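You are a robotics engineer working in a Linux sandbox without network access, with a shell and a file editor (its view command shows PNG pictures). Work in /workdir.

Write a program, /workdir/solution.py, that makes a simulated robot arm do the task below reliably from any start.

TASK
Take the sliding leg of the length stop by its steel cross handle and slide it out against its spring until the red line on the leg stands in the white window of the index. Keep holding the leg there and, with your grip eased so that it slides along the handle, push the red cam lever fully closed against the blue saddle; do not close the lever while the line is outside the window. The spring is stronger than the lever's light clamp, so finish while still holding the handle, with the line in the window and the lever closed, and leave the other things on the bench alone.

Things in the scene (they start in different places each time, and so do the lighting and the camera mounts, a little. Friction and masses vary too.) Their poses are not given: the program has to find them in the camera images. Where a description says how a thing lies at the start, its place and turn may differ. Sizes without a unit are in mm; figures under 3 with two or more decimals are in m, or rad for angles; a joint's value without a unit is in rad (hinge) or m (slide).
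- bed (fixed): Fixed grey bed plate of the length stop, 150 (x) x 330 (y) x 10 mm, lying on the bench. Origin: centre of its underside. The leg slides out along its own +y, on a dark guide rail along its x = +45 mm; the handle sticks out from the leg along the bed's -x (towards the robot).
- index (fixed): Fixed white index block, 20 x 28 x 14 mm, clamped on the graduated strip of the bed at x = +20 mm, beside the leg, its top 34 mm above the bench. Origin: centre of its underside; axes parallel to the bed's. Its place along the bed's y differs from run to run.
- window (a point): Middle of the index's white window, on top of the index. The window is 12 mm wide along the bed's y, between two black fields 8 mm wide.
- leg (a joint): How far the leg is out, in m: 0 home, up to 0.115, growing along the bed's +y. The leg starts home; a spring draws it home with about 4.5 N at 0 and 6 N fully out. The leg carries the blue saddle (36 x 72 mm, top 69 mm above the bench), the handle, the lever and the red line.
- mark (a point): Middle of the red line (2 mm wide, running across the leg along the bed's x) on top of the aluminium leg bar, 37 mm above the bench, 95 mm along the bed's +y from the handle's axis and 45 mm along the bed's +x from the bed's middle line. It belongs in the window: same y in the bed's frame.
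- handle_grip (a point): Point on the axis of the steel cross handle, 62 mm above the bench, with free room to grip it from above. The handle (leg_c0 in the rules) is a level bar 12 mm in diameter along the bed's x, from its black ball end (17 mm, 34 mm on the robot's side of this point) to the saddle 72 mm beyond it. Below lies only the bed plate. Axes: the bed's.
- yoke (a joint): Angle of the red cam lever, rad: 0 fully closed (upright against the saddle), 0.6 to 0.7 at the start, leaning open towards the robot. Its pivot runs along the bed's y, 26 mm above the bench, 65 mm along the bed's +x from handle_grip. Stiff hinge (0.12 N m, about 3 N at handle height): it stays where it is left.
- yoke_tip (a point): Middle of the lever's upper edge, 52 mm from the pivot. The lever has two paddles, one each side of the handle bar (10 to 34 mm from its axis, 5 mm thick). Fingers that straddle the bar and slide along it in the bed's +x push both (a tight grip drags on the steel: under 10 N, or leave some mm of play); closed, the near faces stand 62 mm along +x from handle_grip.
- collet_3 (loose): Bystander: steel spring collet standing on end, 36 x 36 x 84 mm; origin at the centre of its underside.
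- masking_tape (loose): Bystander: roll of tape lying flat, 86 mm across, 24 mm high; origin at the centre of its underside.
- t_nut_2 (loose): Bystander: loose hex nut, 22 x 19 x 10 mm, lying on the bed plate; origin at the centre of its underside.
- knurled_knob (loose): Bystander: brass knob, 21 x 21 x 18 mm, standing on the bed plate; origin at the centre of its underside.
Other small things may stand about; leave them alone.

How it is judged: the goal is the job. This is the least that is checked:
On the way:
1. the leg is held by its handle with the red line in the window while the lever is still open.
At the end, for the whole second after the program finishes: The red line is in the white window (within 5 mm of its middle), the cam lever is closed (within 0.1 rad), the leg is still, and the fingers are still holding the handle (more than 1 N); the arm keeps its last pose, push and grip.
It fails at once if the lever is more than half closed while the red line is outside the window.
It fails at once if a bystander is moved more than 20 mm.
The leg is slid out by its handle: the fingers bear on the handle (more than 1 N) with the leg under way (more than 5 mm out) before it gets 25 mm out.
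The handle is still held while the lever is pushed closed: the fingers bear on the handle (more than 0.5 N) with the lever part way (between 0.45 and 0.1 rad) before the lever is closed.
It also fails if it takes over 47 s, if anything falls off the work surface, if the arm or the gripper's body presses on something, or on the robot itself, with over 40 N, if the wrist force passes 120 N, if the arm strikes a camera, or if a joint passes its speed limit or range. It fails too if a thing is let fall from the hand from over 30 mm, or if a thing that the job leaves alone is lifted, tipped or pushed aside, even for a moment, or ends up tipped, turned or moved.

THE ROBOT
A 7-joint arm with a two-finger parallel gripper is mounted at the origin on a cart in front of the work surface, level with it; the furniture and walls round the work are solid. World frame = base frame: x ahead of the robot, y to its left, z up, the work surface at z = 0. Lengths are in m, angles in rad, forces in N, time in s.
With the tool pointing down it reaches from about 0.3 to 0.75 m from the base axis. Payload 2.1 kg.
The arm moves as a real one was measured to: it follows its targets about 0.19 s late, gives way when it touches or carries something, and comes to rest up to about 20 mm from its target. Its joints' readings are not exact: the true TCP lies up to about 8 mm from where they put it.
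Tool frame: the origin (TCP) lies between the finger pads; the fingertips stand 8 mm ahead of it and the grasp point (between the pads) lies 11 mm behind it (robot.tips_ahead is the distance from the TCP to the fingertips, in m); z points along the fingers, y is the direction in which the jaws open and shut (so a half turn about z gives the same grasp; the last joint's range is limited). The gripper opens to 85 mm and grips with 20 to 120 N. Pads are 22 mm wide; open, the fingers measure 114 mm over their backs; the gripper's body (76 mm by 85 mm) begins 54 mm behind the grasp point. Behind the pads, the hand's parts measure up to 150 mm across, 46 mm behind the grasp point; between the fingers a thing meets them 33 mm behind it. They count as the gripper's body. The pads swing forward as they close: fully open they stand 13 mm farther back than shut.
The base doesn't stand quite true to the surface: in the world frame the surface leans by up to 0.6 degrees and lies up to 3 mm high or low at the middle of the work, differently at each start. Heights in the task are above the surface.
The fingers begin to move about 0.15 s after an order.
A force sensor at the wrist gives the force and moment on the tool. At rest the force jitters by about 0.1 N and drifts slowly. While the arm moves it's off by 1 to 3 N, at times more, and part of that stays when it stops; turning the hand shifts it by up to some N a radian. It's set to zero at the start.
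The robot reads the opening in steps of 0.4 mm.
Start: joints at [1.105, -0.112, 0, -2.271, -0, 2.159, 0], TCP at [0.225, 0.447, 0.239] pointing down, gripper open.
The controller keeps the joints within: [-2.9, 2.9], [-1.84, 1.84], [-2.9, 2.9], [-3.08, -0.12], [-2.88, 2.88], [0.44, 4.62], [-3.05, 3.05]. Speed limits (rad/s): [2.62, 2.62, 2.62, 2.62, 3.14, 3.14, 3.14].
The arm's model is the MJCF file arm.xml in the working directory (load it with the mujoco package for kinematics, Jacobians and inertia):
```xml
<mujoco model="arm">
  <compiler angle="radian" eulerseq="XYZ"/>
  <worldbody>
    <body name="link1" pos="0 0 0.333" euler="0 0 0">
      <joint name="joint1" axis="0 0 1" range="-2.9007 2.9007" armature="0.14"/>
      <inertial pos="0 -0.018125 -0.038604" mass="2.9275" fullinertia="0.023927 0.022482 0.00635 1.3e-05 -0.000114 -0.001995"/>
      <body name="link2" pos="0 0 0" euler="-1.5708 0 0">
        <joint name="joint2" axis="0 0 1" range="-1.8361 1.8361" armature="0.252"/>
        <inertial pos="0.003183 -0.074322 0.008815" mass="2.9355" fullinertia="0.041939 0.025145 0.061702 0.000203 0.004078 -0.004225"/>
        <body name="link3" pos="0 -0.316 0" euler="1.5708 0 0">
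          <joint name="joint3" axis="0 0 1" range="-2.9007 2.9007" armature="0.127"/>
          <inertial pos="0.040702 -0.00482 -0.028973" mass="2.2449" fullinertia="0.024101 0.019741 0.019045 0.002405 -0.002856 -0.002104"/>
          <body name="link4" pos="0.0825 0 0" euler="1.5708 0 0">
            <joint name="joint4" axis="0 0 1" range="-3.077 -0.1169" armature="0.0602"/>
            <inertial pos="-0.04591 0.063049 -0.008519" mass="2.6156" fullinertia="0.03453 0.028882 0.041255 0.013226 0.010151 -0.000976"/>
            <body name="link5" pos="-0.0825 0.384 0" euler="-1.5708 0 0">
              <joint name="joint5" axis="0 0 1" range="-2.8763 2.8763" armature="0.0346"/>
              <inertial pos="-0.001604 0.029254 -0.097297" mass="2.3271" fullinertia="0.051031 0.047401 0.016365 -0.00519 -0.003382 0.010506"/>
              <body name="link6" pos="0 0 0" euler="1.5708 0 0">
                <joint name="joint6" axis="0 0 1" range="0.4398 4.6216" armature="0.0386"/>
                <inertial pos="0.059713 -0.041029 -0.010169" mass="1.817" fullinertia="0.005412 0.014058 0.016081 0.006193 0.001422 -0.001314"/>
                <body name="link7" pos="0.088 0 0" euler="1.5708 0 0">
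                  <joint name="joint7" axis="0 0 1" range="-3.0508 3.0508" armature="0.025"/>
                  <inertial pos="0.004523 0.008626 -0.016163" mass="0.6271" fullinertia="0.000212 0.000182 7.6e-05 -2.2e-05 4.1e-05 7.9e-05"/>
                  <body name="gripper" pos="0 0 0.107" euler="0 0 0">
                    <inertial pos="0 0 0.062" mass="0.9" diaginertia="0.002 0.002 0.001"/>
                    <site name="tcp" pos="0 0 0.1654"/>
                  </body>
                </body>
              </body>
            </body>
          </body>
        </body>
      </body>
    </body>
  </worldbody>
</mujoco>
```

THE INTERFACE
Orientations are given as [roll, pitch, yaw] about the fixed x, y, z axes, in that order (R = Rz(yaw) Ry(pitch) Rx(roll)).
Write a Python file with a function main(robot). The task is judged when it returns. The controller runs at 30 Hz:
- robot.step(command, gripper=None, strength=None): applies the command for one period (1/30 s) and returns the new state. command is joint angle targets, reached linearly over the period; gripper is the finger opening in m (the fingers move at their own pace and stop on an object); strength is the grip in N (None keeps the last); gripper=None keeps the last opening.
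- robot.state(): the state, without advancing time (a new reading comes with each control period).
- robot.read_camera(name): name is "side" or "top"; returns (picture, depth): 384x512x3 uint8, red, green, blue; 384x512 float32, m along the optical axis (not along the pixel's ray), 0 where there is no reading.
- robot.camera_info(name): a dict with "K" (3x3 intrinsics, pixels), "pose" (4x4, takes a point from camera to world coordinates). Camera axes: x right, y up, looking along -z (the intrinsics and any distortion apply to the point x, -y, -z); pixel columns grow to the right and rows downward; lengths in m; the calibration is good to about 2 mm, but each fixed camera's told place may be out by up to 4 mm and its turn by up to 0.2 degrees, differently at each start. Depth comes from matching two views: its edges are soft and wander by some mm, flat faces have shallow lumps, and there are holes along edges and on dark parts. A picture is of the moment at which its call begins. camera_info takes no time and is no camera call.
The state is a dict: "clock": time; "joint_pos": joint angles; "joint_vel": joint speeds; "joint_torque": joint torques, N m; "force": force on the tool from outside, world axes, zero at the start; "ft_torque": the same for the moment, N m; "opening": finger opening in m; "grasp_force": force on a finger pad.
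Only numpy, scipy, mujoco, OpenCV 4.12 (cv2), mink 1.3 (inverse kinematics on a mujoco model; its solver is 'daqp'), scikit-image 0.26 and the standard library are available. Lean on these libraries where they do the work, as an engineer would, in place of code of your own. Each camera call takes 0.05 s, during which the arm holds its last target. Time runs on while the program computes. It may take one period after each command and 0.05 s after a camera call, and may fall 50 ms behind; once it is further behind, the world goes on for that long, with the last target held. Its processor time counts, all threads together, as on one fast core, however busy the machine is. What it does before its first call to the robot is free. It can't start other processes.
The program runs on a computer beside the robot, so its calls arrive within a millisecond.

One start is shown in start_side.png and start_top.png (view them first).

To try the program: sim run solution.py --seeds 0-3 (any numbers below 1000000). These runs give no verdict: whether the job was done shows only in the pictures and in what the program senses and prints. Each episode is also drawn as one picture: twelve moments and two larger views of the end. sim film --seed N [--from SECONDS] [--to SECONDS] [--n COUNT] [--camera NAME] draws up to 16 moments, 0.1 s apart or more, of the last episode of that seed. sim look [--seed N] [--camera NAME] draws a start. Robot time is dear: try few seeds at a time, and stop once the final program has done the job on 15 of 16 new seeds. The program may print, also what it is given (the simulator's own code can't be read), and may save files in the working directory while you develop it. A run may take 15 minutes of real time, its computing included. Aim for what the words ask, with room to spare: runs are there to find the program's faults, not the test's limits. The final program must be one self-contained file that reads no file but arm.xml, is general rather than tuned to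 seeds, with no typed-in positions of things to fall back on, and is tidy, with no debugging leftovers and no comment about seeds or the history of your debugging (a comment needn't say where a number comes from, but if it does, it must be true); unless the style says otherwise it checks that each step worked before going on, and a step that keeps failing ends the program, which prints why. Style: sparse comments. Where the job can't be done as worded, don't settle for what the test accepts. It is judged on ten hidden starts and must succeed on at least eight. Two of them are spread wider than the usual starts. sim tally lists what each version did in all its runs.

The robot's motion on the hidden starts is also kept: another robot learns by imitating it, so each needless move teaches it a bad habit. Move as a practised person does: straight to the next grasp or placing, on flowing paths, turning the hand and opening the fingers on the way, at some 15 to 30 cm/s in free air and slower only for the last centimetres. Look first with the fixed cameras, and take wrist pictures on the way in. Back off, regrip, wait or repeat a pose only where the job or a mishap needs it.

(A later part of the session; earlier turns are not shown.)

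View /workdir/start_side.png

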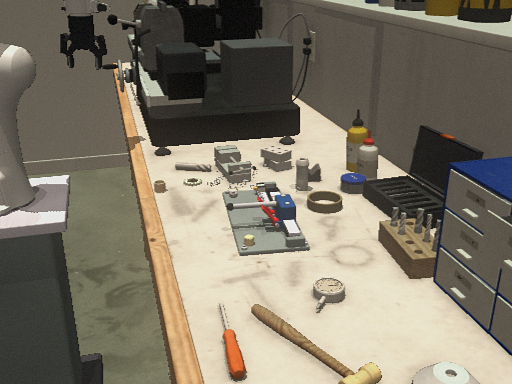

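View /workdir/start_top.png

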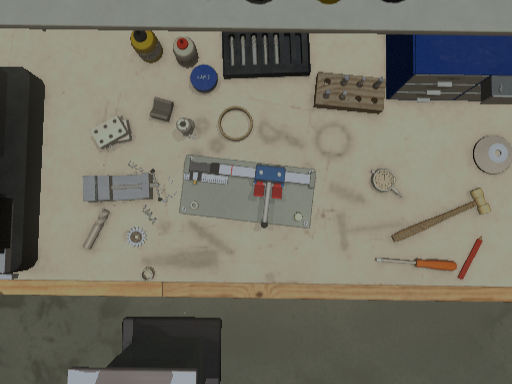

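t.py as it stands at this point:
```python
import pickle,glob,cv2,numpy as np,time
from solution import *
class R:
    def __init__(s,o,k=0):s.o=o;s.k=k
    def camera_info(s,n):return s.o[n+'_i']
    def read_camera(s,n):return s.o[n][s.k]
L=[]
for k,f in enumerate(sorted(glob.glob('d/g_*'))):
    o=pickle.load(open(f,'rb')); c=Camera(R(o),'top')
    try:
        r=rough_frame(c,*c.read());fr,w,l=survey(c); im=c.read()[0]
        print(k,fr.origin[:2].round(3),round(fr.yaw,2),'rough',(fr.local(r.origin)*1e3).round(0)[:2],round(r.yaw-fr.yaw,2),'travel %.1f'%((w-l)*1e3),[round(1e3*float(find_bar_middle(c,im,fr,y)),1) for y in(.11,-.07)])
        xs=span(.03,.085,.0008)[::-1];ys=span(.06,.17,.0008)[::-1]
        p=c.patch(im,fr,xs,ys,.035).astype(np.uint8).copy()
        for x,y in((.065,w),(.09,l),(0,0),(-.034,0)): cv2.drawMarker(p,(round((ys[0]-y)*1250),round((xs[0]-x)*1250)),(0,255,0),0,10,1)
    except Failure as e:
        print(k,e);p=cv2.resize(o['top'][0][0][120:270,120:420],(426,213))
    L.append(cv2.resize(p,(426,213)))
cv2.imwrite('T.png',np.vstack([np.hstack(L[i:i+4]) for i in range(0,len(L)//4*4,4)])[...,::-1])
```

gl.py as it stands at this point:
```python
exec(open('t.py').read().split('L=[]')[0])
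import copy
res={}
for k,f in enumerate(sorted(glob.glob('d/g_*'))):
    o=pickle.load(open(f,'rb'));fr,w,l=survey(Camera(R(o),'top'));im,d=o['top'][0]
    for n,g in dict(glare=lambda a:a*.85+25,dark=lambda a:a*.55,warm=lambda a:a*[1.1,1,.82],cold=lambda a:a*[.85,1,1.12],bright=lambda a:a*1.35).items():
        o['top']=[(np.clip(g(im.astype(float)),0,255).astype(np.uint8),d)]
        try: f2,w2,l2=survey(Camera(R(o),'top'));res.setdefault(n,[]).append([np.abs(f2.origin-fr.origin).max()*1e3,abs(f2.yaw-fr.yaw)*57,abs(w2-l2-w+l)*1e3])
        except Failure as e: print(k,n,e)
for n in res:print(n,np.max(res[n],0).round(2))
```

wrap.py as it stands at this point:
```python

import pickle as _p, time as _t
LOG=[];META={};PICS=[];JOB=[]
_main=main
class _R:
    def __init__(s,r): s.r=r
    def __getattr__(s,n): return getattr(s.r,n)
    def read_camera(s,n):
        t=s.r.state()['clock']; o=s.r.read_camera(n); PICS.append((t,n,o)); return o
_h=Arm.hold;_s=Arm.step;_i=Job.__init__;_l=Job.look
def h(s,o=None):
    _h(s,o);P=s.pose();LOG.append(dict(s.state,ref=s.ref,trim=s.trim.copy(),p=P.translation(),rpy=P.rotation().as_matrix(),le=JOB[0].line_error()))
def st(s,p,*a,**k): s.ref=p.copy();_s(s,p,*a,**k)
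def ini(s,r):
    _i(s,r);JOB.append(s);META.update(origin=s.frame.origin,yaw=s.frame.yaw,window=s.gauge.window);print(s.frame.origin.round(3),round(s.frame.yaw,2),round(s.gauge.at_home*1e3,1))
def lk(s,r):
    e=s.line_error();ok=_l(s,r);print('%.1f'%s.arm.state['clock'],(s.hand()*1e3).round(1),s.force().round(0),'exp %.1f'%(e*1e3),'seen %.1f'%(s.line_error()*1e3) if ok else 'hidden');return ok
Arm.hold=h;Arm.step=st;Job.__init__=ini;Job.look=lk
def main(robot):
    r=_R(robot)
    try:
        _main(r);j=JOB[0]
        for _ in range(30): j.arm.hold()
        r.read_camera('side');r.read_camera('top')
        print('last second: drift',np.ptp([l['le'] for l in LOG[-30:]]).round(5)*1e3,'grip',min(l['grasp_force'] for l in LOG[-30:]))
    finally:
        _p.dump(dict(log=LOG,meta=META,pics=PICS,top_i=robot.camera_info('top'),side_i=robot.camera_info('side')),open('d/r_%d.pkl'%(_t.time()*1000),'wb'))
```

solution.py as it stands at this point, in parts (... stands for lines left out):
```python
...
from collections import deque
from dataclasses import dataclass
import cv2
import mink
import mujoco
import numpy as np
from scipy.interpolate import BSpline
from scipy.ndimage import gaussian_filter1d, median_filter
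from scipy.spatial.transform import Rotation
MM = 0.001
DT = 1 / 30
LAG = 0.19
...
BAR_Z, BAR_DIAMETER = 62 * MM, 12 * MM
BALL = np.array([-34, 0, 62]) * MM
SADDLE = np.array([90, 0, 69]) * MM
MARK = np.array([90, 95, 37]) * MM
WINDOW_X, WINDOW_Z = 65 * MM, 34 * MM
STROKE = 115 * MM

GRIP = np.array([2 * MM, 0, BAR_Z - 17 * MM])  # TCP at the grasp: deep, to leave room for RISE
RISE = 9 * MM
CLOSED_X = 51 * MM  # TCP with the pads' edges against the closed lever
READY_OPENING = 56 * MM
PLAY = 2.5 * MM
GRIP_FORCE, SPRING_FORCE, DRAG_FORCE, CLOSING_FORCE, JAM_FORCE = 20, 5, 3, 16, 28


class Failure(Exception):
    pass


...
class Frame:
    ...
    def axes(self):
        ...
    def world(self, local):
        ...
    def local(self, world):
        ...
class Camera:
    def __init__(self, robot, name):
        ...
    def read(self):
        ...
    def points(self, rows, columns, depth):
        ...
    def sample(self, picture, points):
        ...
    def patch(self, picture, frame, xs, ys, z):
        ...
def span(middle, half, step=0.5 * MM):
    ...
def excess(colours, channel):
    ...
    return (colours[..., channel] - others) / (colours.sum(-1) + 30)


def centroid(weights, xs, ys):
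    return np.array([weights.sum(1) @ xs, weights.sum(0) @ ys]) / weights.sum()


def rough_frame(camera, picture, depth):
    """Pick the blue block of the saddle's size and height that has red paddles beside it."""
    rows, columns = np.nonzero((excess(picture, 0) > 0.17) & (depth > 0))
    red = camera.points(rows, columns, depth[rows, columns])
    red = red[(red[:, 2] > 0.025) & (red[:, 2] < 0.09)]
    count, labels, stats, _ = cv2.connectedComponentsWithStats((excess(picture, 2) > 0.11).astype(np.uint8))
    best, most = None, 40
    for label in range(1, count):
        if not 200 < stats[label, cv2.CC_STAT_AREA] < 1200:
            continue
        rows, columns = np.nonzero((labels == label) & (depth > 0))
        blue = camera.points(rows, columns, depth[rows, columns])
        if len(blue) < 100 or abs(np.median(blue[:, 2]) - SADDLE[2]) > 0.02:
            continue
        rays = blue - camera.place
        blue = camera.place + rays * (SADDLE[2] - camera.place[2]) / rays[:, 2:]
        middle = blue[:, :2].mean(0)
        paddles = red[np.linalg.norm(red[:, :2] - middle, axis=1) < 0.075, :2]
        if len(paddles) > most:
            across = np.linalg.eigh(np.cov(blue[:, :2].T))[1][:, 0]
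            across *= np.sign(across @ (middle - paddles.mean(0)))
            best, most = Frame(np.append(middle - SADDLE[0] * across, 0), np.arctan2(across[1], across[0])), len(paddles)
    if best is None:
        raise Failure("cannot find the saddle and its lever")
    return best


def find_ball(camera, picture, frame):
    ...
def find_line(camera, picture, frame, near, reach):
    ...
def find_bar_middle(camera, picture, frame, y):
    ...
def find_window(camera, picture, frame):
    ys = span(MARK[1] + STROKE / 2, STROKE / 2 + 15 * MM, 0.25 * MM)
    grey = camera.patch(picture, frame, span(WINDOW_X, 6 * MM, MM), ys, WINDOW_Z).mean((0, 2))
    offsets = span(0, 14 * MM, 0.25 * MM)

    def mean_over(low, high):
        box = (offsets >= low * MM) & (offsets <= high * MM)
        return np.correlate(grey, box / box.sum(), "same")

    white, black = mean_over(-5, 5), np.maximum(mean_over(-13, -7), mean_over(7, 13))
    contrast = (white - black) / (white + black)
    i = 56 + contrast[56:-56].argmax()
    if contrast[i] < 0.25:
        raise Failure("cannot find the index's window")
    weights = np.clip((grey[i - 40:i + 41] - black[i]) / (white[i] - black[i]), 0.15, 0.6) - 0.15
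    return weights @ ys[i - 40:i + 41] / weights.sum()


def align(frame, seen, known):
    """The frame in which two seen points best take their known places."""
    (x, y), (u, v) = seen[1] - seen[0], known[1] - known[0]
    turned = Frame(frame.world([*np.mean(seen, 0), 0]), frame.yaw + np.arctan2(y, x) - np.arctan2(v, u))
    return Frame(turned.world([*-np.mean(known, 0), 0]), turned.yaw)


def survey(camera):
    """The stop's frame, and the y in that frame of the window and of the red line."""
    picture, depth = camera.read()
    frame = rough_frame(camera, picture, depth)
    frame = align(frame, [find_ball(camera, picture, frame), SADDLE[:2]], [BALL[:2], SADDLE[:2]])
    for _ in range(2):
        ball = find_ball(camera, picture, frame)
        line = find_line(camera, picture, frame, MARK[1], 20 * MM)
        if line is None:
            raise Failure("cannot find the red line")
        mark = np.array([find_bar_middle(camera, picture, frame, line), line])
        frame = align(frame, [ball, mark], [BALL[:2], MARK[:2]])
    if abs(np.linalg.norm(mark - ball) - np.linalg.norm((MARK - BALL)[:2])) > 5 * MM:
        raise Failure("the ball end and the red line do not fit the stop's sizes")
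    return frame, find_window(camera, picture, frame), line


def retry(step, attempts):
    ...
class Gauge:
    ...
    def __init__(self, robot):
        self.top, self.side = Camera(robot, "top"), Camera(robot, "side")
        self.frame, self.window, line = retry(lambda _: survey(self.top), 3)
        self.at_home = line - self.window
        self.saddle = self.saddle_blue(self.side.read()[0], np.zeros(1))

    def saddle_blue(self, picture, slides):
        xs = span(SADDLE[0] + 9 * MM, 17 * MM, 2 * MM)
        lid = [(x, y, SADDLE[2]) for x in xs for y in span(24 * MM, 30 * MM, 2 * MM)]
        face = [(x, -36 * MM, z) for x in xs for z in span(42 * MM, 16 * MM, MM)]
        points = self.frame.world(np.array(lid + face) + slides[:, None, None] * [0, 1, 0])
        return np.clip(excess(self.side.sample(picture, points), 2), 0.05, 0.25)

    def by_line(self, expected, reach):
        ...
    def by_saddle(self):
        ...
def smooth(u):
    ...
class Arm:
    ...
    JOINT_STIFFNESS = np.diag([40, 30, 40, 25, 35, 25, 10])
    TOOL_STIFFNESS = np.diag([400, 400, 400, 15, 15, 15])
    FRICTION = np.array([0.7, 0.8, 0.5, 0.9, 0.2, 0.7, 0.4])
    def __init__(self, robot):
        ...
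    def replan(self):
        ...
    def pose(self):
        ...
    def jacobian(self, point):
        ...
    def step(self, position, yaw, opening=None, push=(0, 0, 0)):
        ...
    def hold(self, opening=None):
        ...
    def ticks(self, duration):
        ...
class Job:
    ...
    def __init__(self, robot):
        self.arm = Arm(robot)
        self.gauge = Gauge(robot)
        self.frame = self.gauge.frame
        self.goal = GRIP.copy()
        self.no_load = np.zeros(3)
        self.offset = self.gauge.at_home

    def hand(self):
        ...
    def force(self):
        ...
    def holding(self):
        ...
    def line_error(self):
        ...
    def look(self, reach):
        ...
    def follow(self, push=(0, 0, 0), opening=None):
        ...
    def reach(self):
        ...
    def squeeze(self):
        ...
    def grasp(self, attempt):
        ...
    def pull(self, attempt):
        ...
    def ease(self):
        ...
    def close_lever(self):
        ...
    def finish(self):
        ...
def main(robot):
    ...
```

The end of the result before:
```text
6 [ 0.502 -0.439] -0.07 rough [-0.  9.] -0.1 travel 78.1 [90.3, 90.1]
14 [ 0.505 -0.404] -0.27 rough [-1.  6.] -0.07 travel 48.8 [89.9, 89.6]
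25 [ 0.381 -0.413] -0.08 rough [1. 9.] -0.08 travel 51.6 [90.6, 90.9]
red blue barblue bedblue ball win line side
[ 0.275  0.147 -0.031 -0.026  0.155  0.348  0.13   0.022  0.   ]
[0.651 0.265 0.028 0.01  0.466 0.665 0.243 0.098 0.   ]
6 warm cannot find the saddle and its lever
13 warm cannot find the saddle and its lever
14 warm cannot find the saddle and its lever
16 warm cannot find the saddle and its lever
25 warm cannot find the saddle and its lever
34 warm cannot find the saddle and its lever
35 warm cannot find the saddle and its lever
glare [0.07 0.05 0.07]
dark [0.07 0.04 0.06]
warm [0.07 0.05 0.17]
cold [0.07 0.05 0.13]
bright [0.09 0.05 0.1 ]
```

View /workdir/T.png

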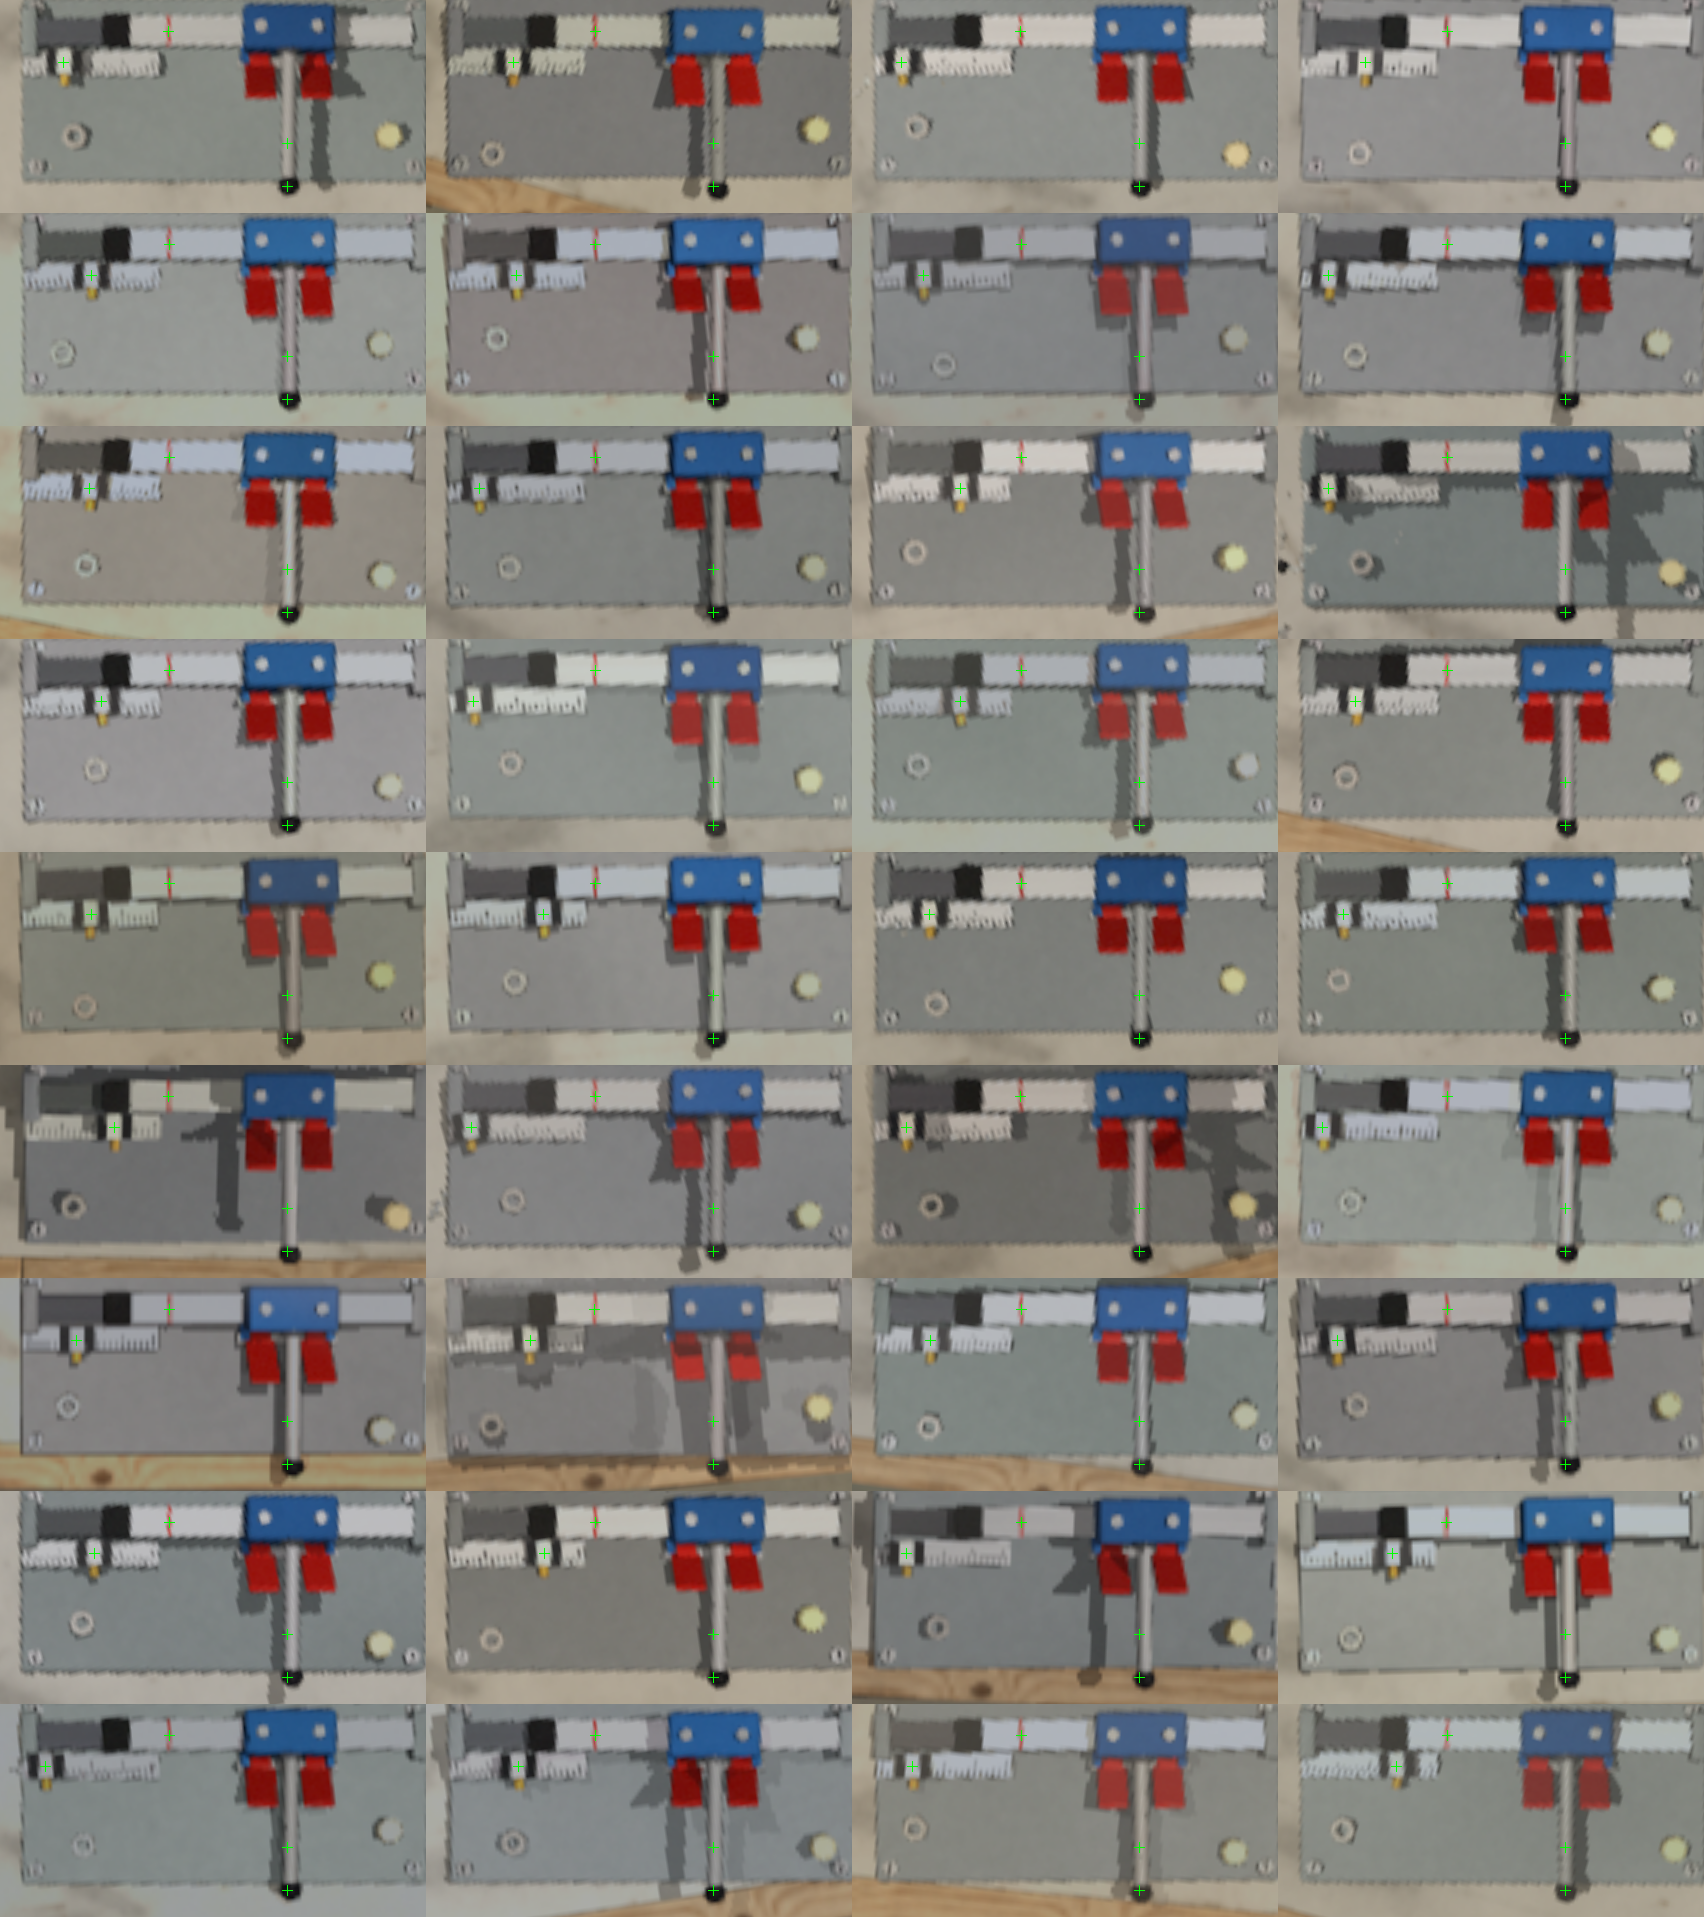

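```bash
cd /workdir; python - <<'E'
s=open('solution.py').read()
def rep(a,b):
    global s
    assert a in s,a
    s=s.replace(a,b)
rep("def rough_frame(camera, picture, depth):","def rough_frame(camera, picture, depth, blueness):")
rep("(excess(picture, 2) > 0.11)","(excess(picture, 2) > blueness)")
rep("def survey(camera):","def survey(camera, blueness):")
rep("frame = rough_frame(camera, picture, depth)","frame = rough_frame(camera, picture, depth, blueness)")
rep("retry(lambda _: survey(self.top), 3)","retry(lambda i: survey(self.top, (0.09, 0.05, 0.14)[i]), 3)")
rep("contrast[i] < 0.25","contrast[i] < 0.2")
rep("""        return np.clip(excess(self.side.sample(picture, points), 2), 0.05, 0.25)
""","""        blue = excess(self.side.sample(picture, points), 2)
        low, high = np.percentile(blue, [10, 75])
        return np.clip((blue - low) / (high - low), 0.25, 0.75)
""")
open('solution.py','w').write(s)
E
sed -i 's/survey(c)/survey(c,.09)/; s/\*c.read())/*c.read(),.09)/' t.py; python t.py | grep -c travel; sed -i "s/fr,w,l=survey(Camera(R(o),'top'))/fr,w,l=survey(Camera(R(o),'top'),.09)/; s/f2,w2,l2=survey(Camera(R(o),'top'))/f2,w2,l2=retry(lambda i:survey(Camera(R(o),'top'),(.09,.05,.14)[i]),3)/" gl.py; python gl.py
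cat > blind.py <<'E'
_bl=Gauge.by_line;_bs=Gauge.by_saddle
def bl(s,e,r):
    v=_bl(s,e,r);print('   truth',v and round(v*1e3,1));return None
def bs(s):
    v=_bs(s);print('   side',round(v*1e3,1));return v
Gauge.by_line=bl;Gauge.by_saddle=bs
E
rm d/r_*; cat solution.py wrap.py blind.py > dev.py; sim run dev.py --seeds 6,14,25,35; python pl.py 4 2.5
```

View /workdir/P.png

```text
36
glare [0.06 0.04 0.11]
dark [0.06 0.05 0.04]
warm [0.05 0.05 0.08]
cold [0.07 0.05 0.06]
bright [0.08 0.05 0.08]
seed 6: ran (11.75 s)
  peaks (forces smoothed over 0.04 s; joint_speed as a share of its limit): {'wrist_N': 22.36, 'joint_speed': 0.35}
  printed:
    [ 0.502 -0.439  0.   ] -0.07 -78.1
       truth -77.1
    5.4 [ 2.1 -3.4 44.7] [ 3. -4. -5.] exp -70.1 hidden
       side -77.1
       truth 0.4
    6.8 [ 3.2 74.2 44.5] [ 0. -5.  1.] exp 0.5 hidden
       truth 0.5
    7.6 [ 5.7 75.6 45. ] [-7. -7. -1.] exp 0.6 hidden
       truth 0.1
    8.1 [25.8 74.8 51.1] [-13.  -6.   2.] exp -0.1 hidden
       truth -0.5
    8.6 [51.4 74.2 56.9] [-10.  -5.   8.] exp -0.7 hidden
       truth 0.6
    9.3 [52.1 73.8 57. ] [-19.  -5.   8.] exp 0.1 hidden
    Lever closed, handle held, line +0.1 mm from the window's middle.
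    last second: drift 0.030000000000000002 grip 25.19010043113667
seed 14: ran (11.37 s)
  peaks (forces smoothed over 0.04 s; joint_speed as a share of its limit): {'wrist_N': 22.45, 'joint_speed': 0.36}
  printed:
    [ 0.439 -0.323  0.   ] 0.22 -73.2
       truth -68.0
    5.0 [ 2.  -4.7 46.4] [ 1. -4. -2.] exp -65.2 hidden
       side -69.2
       truth 1.3
    6.3 [ 2.7 65.1 45.9] [ 0. -6.  1.] exp 0.6 hidden
       truth 1.9
    7.0 [ 8.  66.8 47. ] [-6. -6. -1.] exp 1.1 hidden
       truth 1.2
    7.6 [25.  66.  50.8] [-12.  -5.   2.] exp 0.3 hidden
       truth 0.3
    8.1 [52.9 65.  59.1] [-7. -5.  7.] exp -0.7 hidden
       truth -0.5
    8.6 [53.4 64.3 59.1] [-16.  -5.  11.] exp -1.5 hidden
       truth 0.3
    8.9 [53.5 63.7 59.1] [-19.  -5.  11.] exp -0.7 hidden
    Lever closed, handle held, line -0.7 mm from the window's middle.
    last second: drift 0.030000000000000002 grip 25.114202173281228
seed 25: ran (11.6 s)
  peaks (forces smoothed over 0.04 s; joint_speed as a share of its limit): {'wrist_N': 23.99, 'joint_speed': 0.36}
  printed:
    [ 0.381 -0.413  0.   ] -0.08 -51.7
       truth -50.3
    5.2 [ 2.3 -2.4 44.9] [ 2. -4. -3.] exp -43.7 hidden
       side -51.2
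       truth 1.9
    6.4 [ 2.9 50.1 44.5] [-1. -5.  2.] exp 1.3 hidden
       truth 0.9
    7.2 [ 9.9 50.5 45.9] [-6. -5. -1.] exp 0.5 hidden
       truth 1.6
    7.7 [27.8 50.9 48.8] [-10.  -4.  -1.] exp 0.8 hidden
       truth 0.1
    8.2 [53.8 49.4 57.9] [-8. -4.  4.] exp -0.6 hidden
       truth -0.4
    8.7 [55.9 48.6 57.3] [-13.  -5.   8.] exp -1.4 hidden
       truth 0.3
    9.2 [56.2 48.5 57.4] [-19.  -5.   9.] exp -0.3 hidden
    Lever closed, handle held, line -0.3 mm from the window's middle.
    last second: drift 0.030000000000000002 grip 25.111043844062806
seed 35: ran (11.1 s)
  peaks (forces smoothed over 0.04 s; joint_speed as a share of its limit): {'wrist_N': 22.13, 'joint_speed': 0.35}
  printed:
    [ 0.476 -0.313  0.   ] 0.27 -40.5
       truth -37.1
    5.0 [ 2.2 -3.2 45.7] [ 2. -4. -4.] exp -32.5 hidden
       side -37.0
       truth 2.4
    6.0 [ 2.8 36.5 45.7] [ 1. -4.  2.] exp 2.8 hidden
       truth 0.3
    6.8 [ 8.4 35.5 46.3] [-5. -4. -1.] exp 0.5 hidden
       truth -0.4
    7.3 [26.  34.6 50.6] [-12.  -4.   2.] exp -0.4 hidden
       truth -1.0
    7.8 [51.6 33.7 58. ] [-6. -4.  5.] exp -1.3 hidden
       truth -1.2
    8.3 [53.5 33.5 57.4] [-15.  -5.   8.] exp -1.5 hidden
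       truth 0.4
    8.7 [53.7 33.6 57.4] [-18.  -5.   8.] exp -0.1 hidden
    Lever closed, handle held, line -0.1 mm from the window's middle.
    last second: drift 0.030000000000000002 grip 25.029362440109253
seed 6 drawn, picture: /workdir/pics/film_51_6.png
seed 14 drawn, picture: /workdir/pics/film_51_14.png
seed 25 drawn, picture: /workdir/pics/film_51_25.png
seed 35 drawn, picture: /workdir/pics/film_51_35.png
4 run
```

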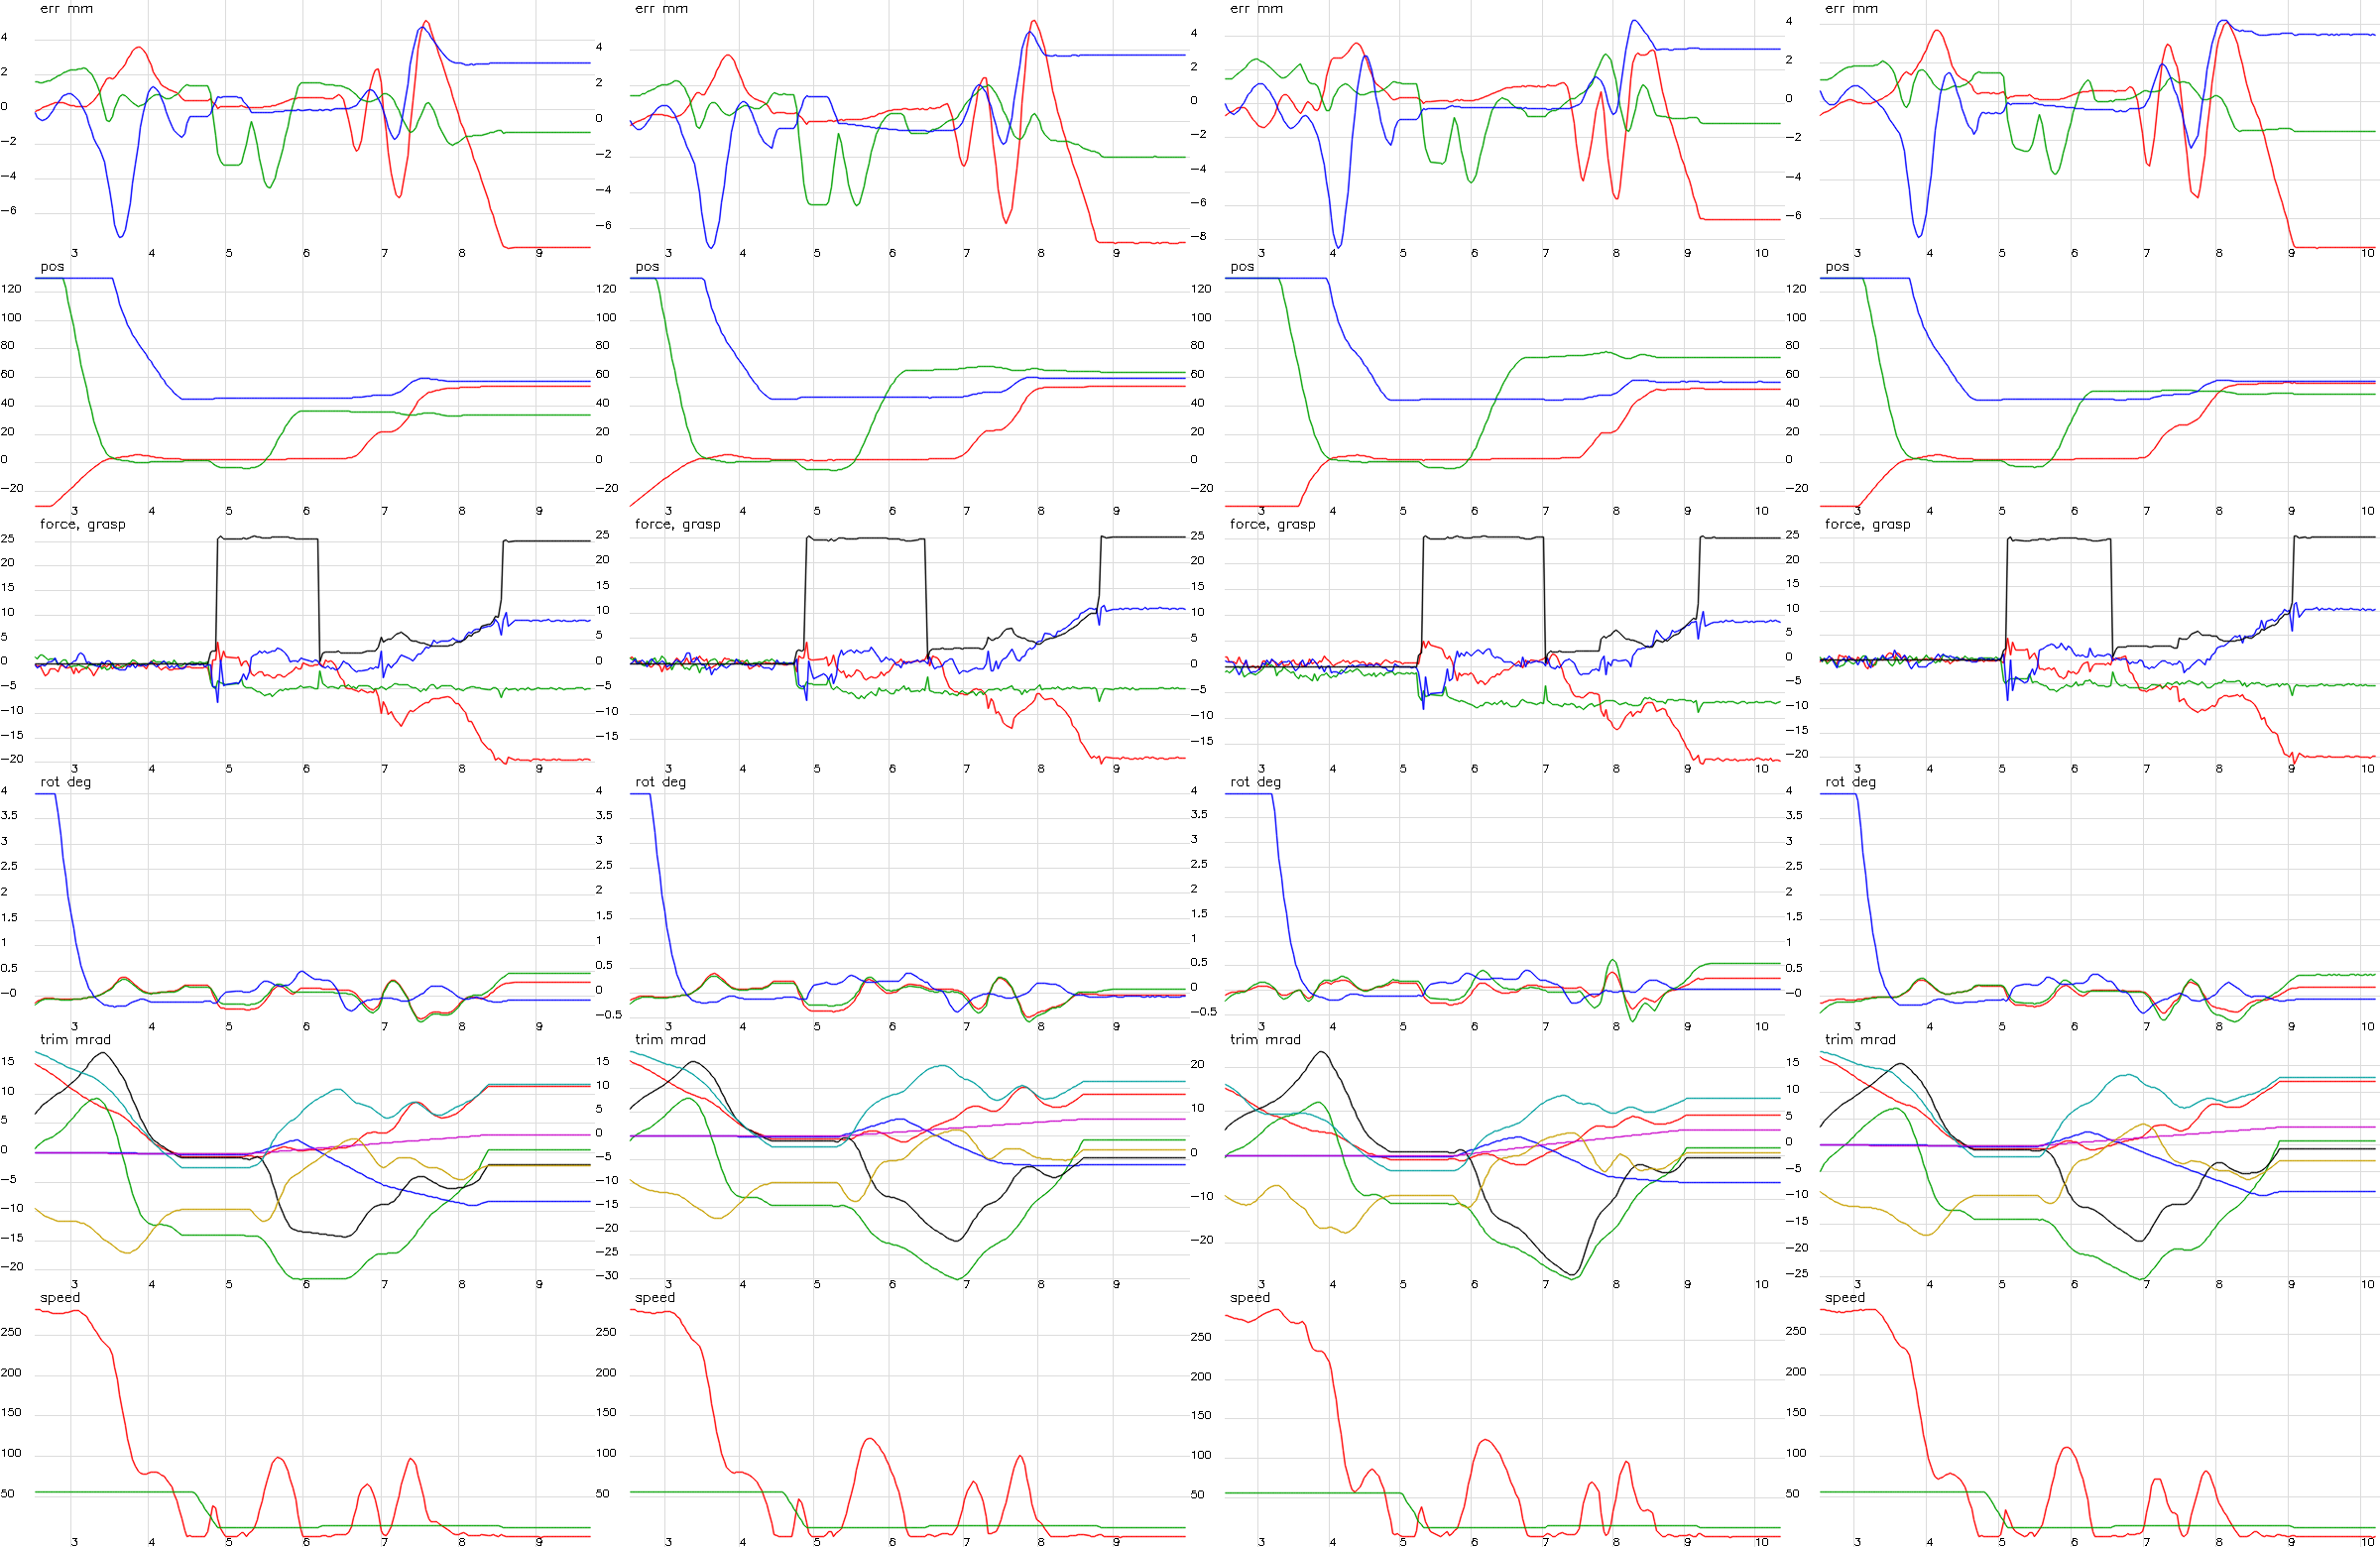

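```bash
cd /workdir; python - <<'E'
s=open('solution.py').read()
def rep(a,b):
    global s
    assert a in s,a
    s=s.replace(a,b)
rep("GRIP = np.array([2","# Mean difference between where the joints and the top camera put the same place, from trial grasps.\nHAND_BIAS = np.array([2, -6, 0]) * MM\n\nGRIP = np.array([2")
rep("self.frame = self.gauge.frame\n","self.frame = Frame(self.gauge.frame.origin + HAND_BIAS, self.gauge.frame.yaw)\n")
rep("GRIP_FORCE, SPRING_FORCE, DRAG_FORCE, CLOSING_FORCE, JAM_FORCE = 20, 5, 3, 16, 28","GRIP_FORCE = 20\nSPRING_FORCE = 5\nDRAG_FORCE = 3\nCLOSING_FORCE = 16\nJAM_FORCE = 28")
open('solution.py','w').write(s)
w=open('wrap.py').read()
w=w.replace("        print('last second","        e=[l['le']*1e3 for l in LOG if l['opening']<.02 and j.frame.local(l['p'])[0]>.008];print('push err',round(min(e),1),round(max(e),1))\n        print('last second")
open('wrap.py','w').write(w)
E
rm d/r_*; cat solution.py wrap.py > dev.py; sim run dev.py --seeds 6,21,24,30; python pl.py 4 2.5
```

View /workdir/T.png

```text
seed 6: ran (11.6 s)
  peaks (forces smoothed over 0.04 s; joint_speed as a share of its limit): {'wrist_N': 22.63, 'joint_speed': 0.35}
  printed:
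    [ 0.504 -0.445  0.   ] -0.07 -78.1
    5.5 [ 2.3  0.9 44.3] [ 1.  0. -1.] exp -70.1 seen -78.1
    6.8 [ 3.5 79.1 44.1] [ 1. -5.  1.] exp 0.0 seen -0.5
    7.6 [ 6.7 81.2 44.7] [-7. -6. -1.] exp 0.5 seen 0.4
    8.1 [31.  79.4 54.4] [-11.  -6.   2.] exp -1.4 seen -1.5
    8.6 [49.1 80.5 56.2] [-10.  -5.   6.] exp -0.4 seen 0.2
    9.2 [49.7 79.7 56.3] [-19.  -5.   8.] exp 0.6 seen 0.8
    Lever closed, handle held, line +0.8 mm from the window's middle.
    push err -1.4 3.2
    last second: drift 0.030000000000000002 grip 25.353223979473114
seed 21: ran (11.63 s)
  peaks (forces smoothed over 0.04 s; joint_speed as a share of its limit): {'wrist_N': 23.85, 'joint_speed': 0.35}
  printed:
    [ 0.525 -0.382  0.   ] -0.25 -99.3
    5.3 [ 1.7 -5.3 44.7] [ 4. -1. -4.] exp -91.3 seen -99.2
    6.8 [ 2.7 95.1 43.8] [ 1. -5. -0.] exp 1.1 seen 0.6
    7.6 [ 3.5 95.2 44.1] [-7. -6. -2.] exp -0.5 seen -0.6
    8.1 [26.4 95.5 54.4] [-12.  -5.   0.] exp -0.3 seen 0.1
    8.6 [49.4 95.4 57.5] [-10.  -5.   6.] exp -0.0 seen 0.3
    9.2 [49.9 94.7 57.6] [-18.  -5.   8.] exp 0.8 seen 1.0
    Lever closed, handle held, line +1.0 mm from the window's middle.
    push err -0.6 1.0
    last second: drift 0.030000000000000002 grip 25.01965507864952
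seed 24: ran (11.78 s)
  peaks (forces smoothed over 0.04 s; joint_speed as a share of its limit): {'wrist_N': 23.42, 'joint_speed': 0.37}
  printed:
    [ 0.388 -0.461  0.   ] 0.0 -73.8
    5.4 [ 2.4 -3.  45.3] [ 2. -4. -3.] exp -65.8 seen -70.9
    6.7 [ 3.1 68.3 45.5] [-0. -6.  3.] exp 0.4 seen 0.2
    7.4 [ 7.3 70.6 45.7] [-7. -5.  0.] exp 1.3 seen 0.7
    8.0 [25.6 70.2 49.4] [-13.  -5.   2.] exp 0.3 seen 0.2
    8.5 [51.9 69.2 58. ] [-8. -5.  5.] exp -0.9 seen 0.2
    9.0 [53.6 68.  57.4] [-15.  -5.   9.] exp -1.0 seen -1.5
    9.3 [53.8 67.6 57.5] [-19.  -5.   8.] exp -0.7 seen -0.2
    Lever closed, handle held, line -0.2 mm from the window's middle.
    push err -2.0 2.7
    last second: drift 0.02 grip 24.21645775437355
seed 30: ran (11.83 s)
  peaks (forces smoothed over 0.04 s; joint_speed as a share of its limit): {'wrist_N': 22.81, 'joint_speed': 0.36}
  printed:
    [ 0.393 -0.444  0.   ] 0.05 -91.5
    5.3 [ 2.6  2.3 44.4] [ 1.  1. -2.] exp -83.5 seen -91.6
    6.8 [ 3.4 95.  43.6] [ 1. -6. -1.] exp 1.1 seen 0.0
    7.6 [ 8.4 96.3 44.9] [-7. -6. -2.] exp 0.1 seen 0.2
    8.1 [26.6 95.7 50.2] [-12.  -5.   2.] exp -0.4 seen -0.4
    8.6 [53.4 95.  57.6] [-6. -5.  3.] exp -1.2 seen -0.9
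    9.4 [53.9 93.6 57.6] [-19.  -5.  10.] exp -1.1 seen -1.0
    Lever closed, handle held, line -1.0 mm from the window's middle.
    push err -2.3 2.6
    last second: drift 0.030000000000000002 grip 24.897061262454372
seed 6 drawn, picture: /workdir/pics/film_55_6.png
seed 21 drawn, picture: /workdir/pics/film_55_21.png
seed 24 drawn, picture: /workdir/pics/film_55_24.png
seed 30 drawn, picture: /workdir/pics/film_55_30.png
4 run
```

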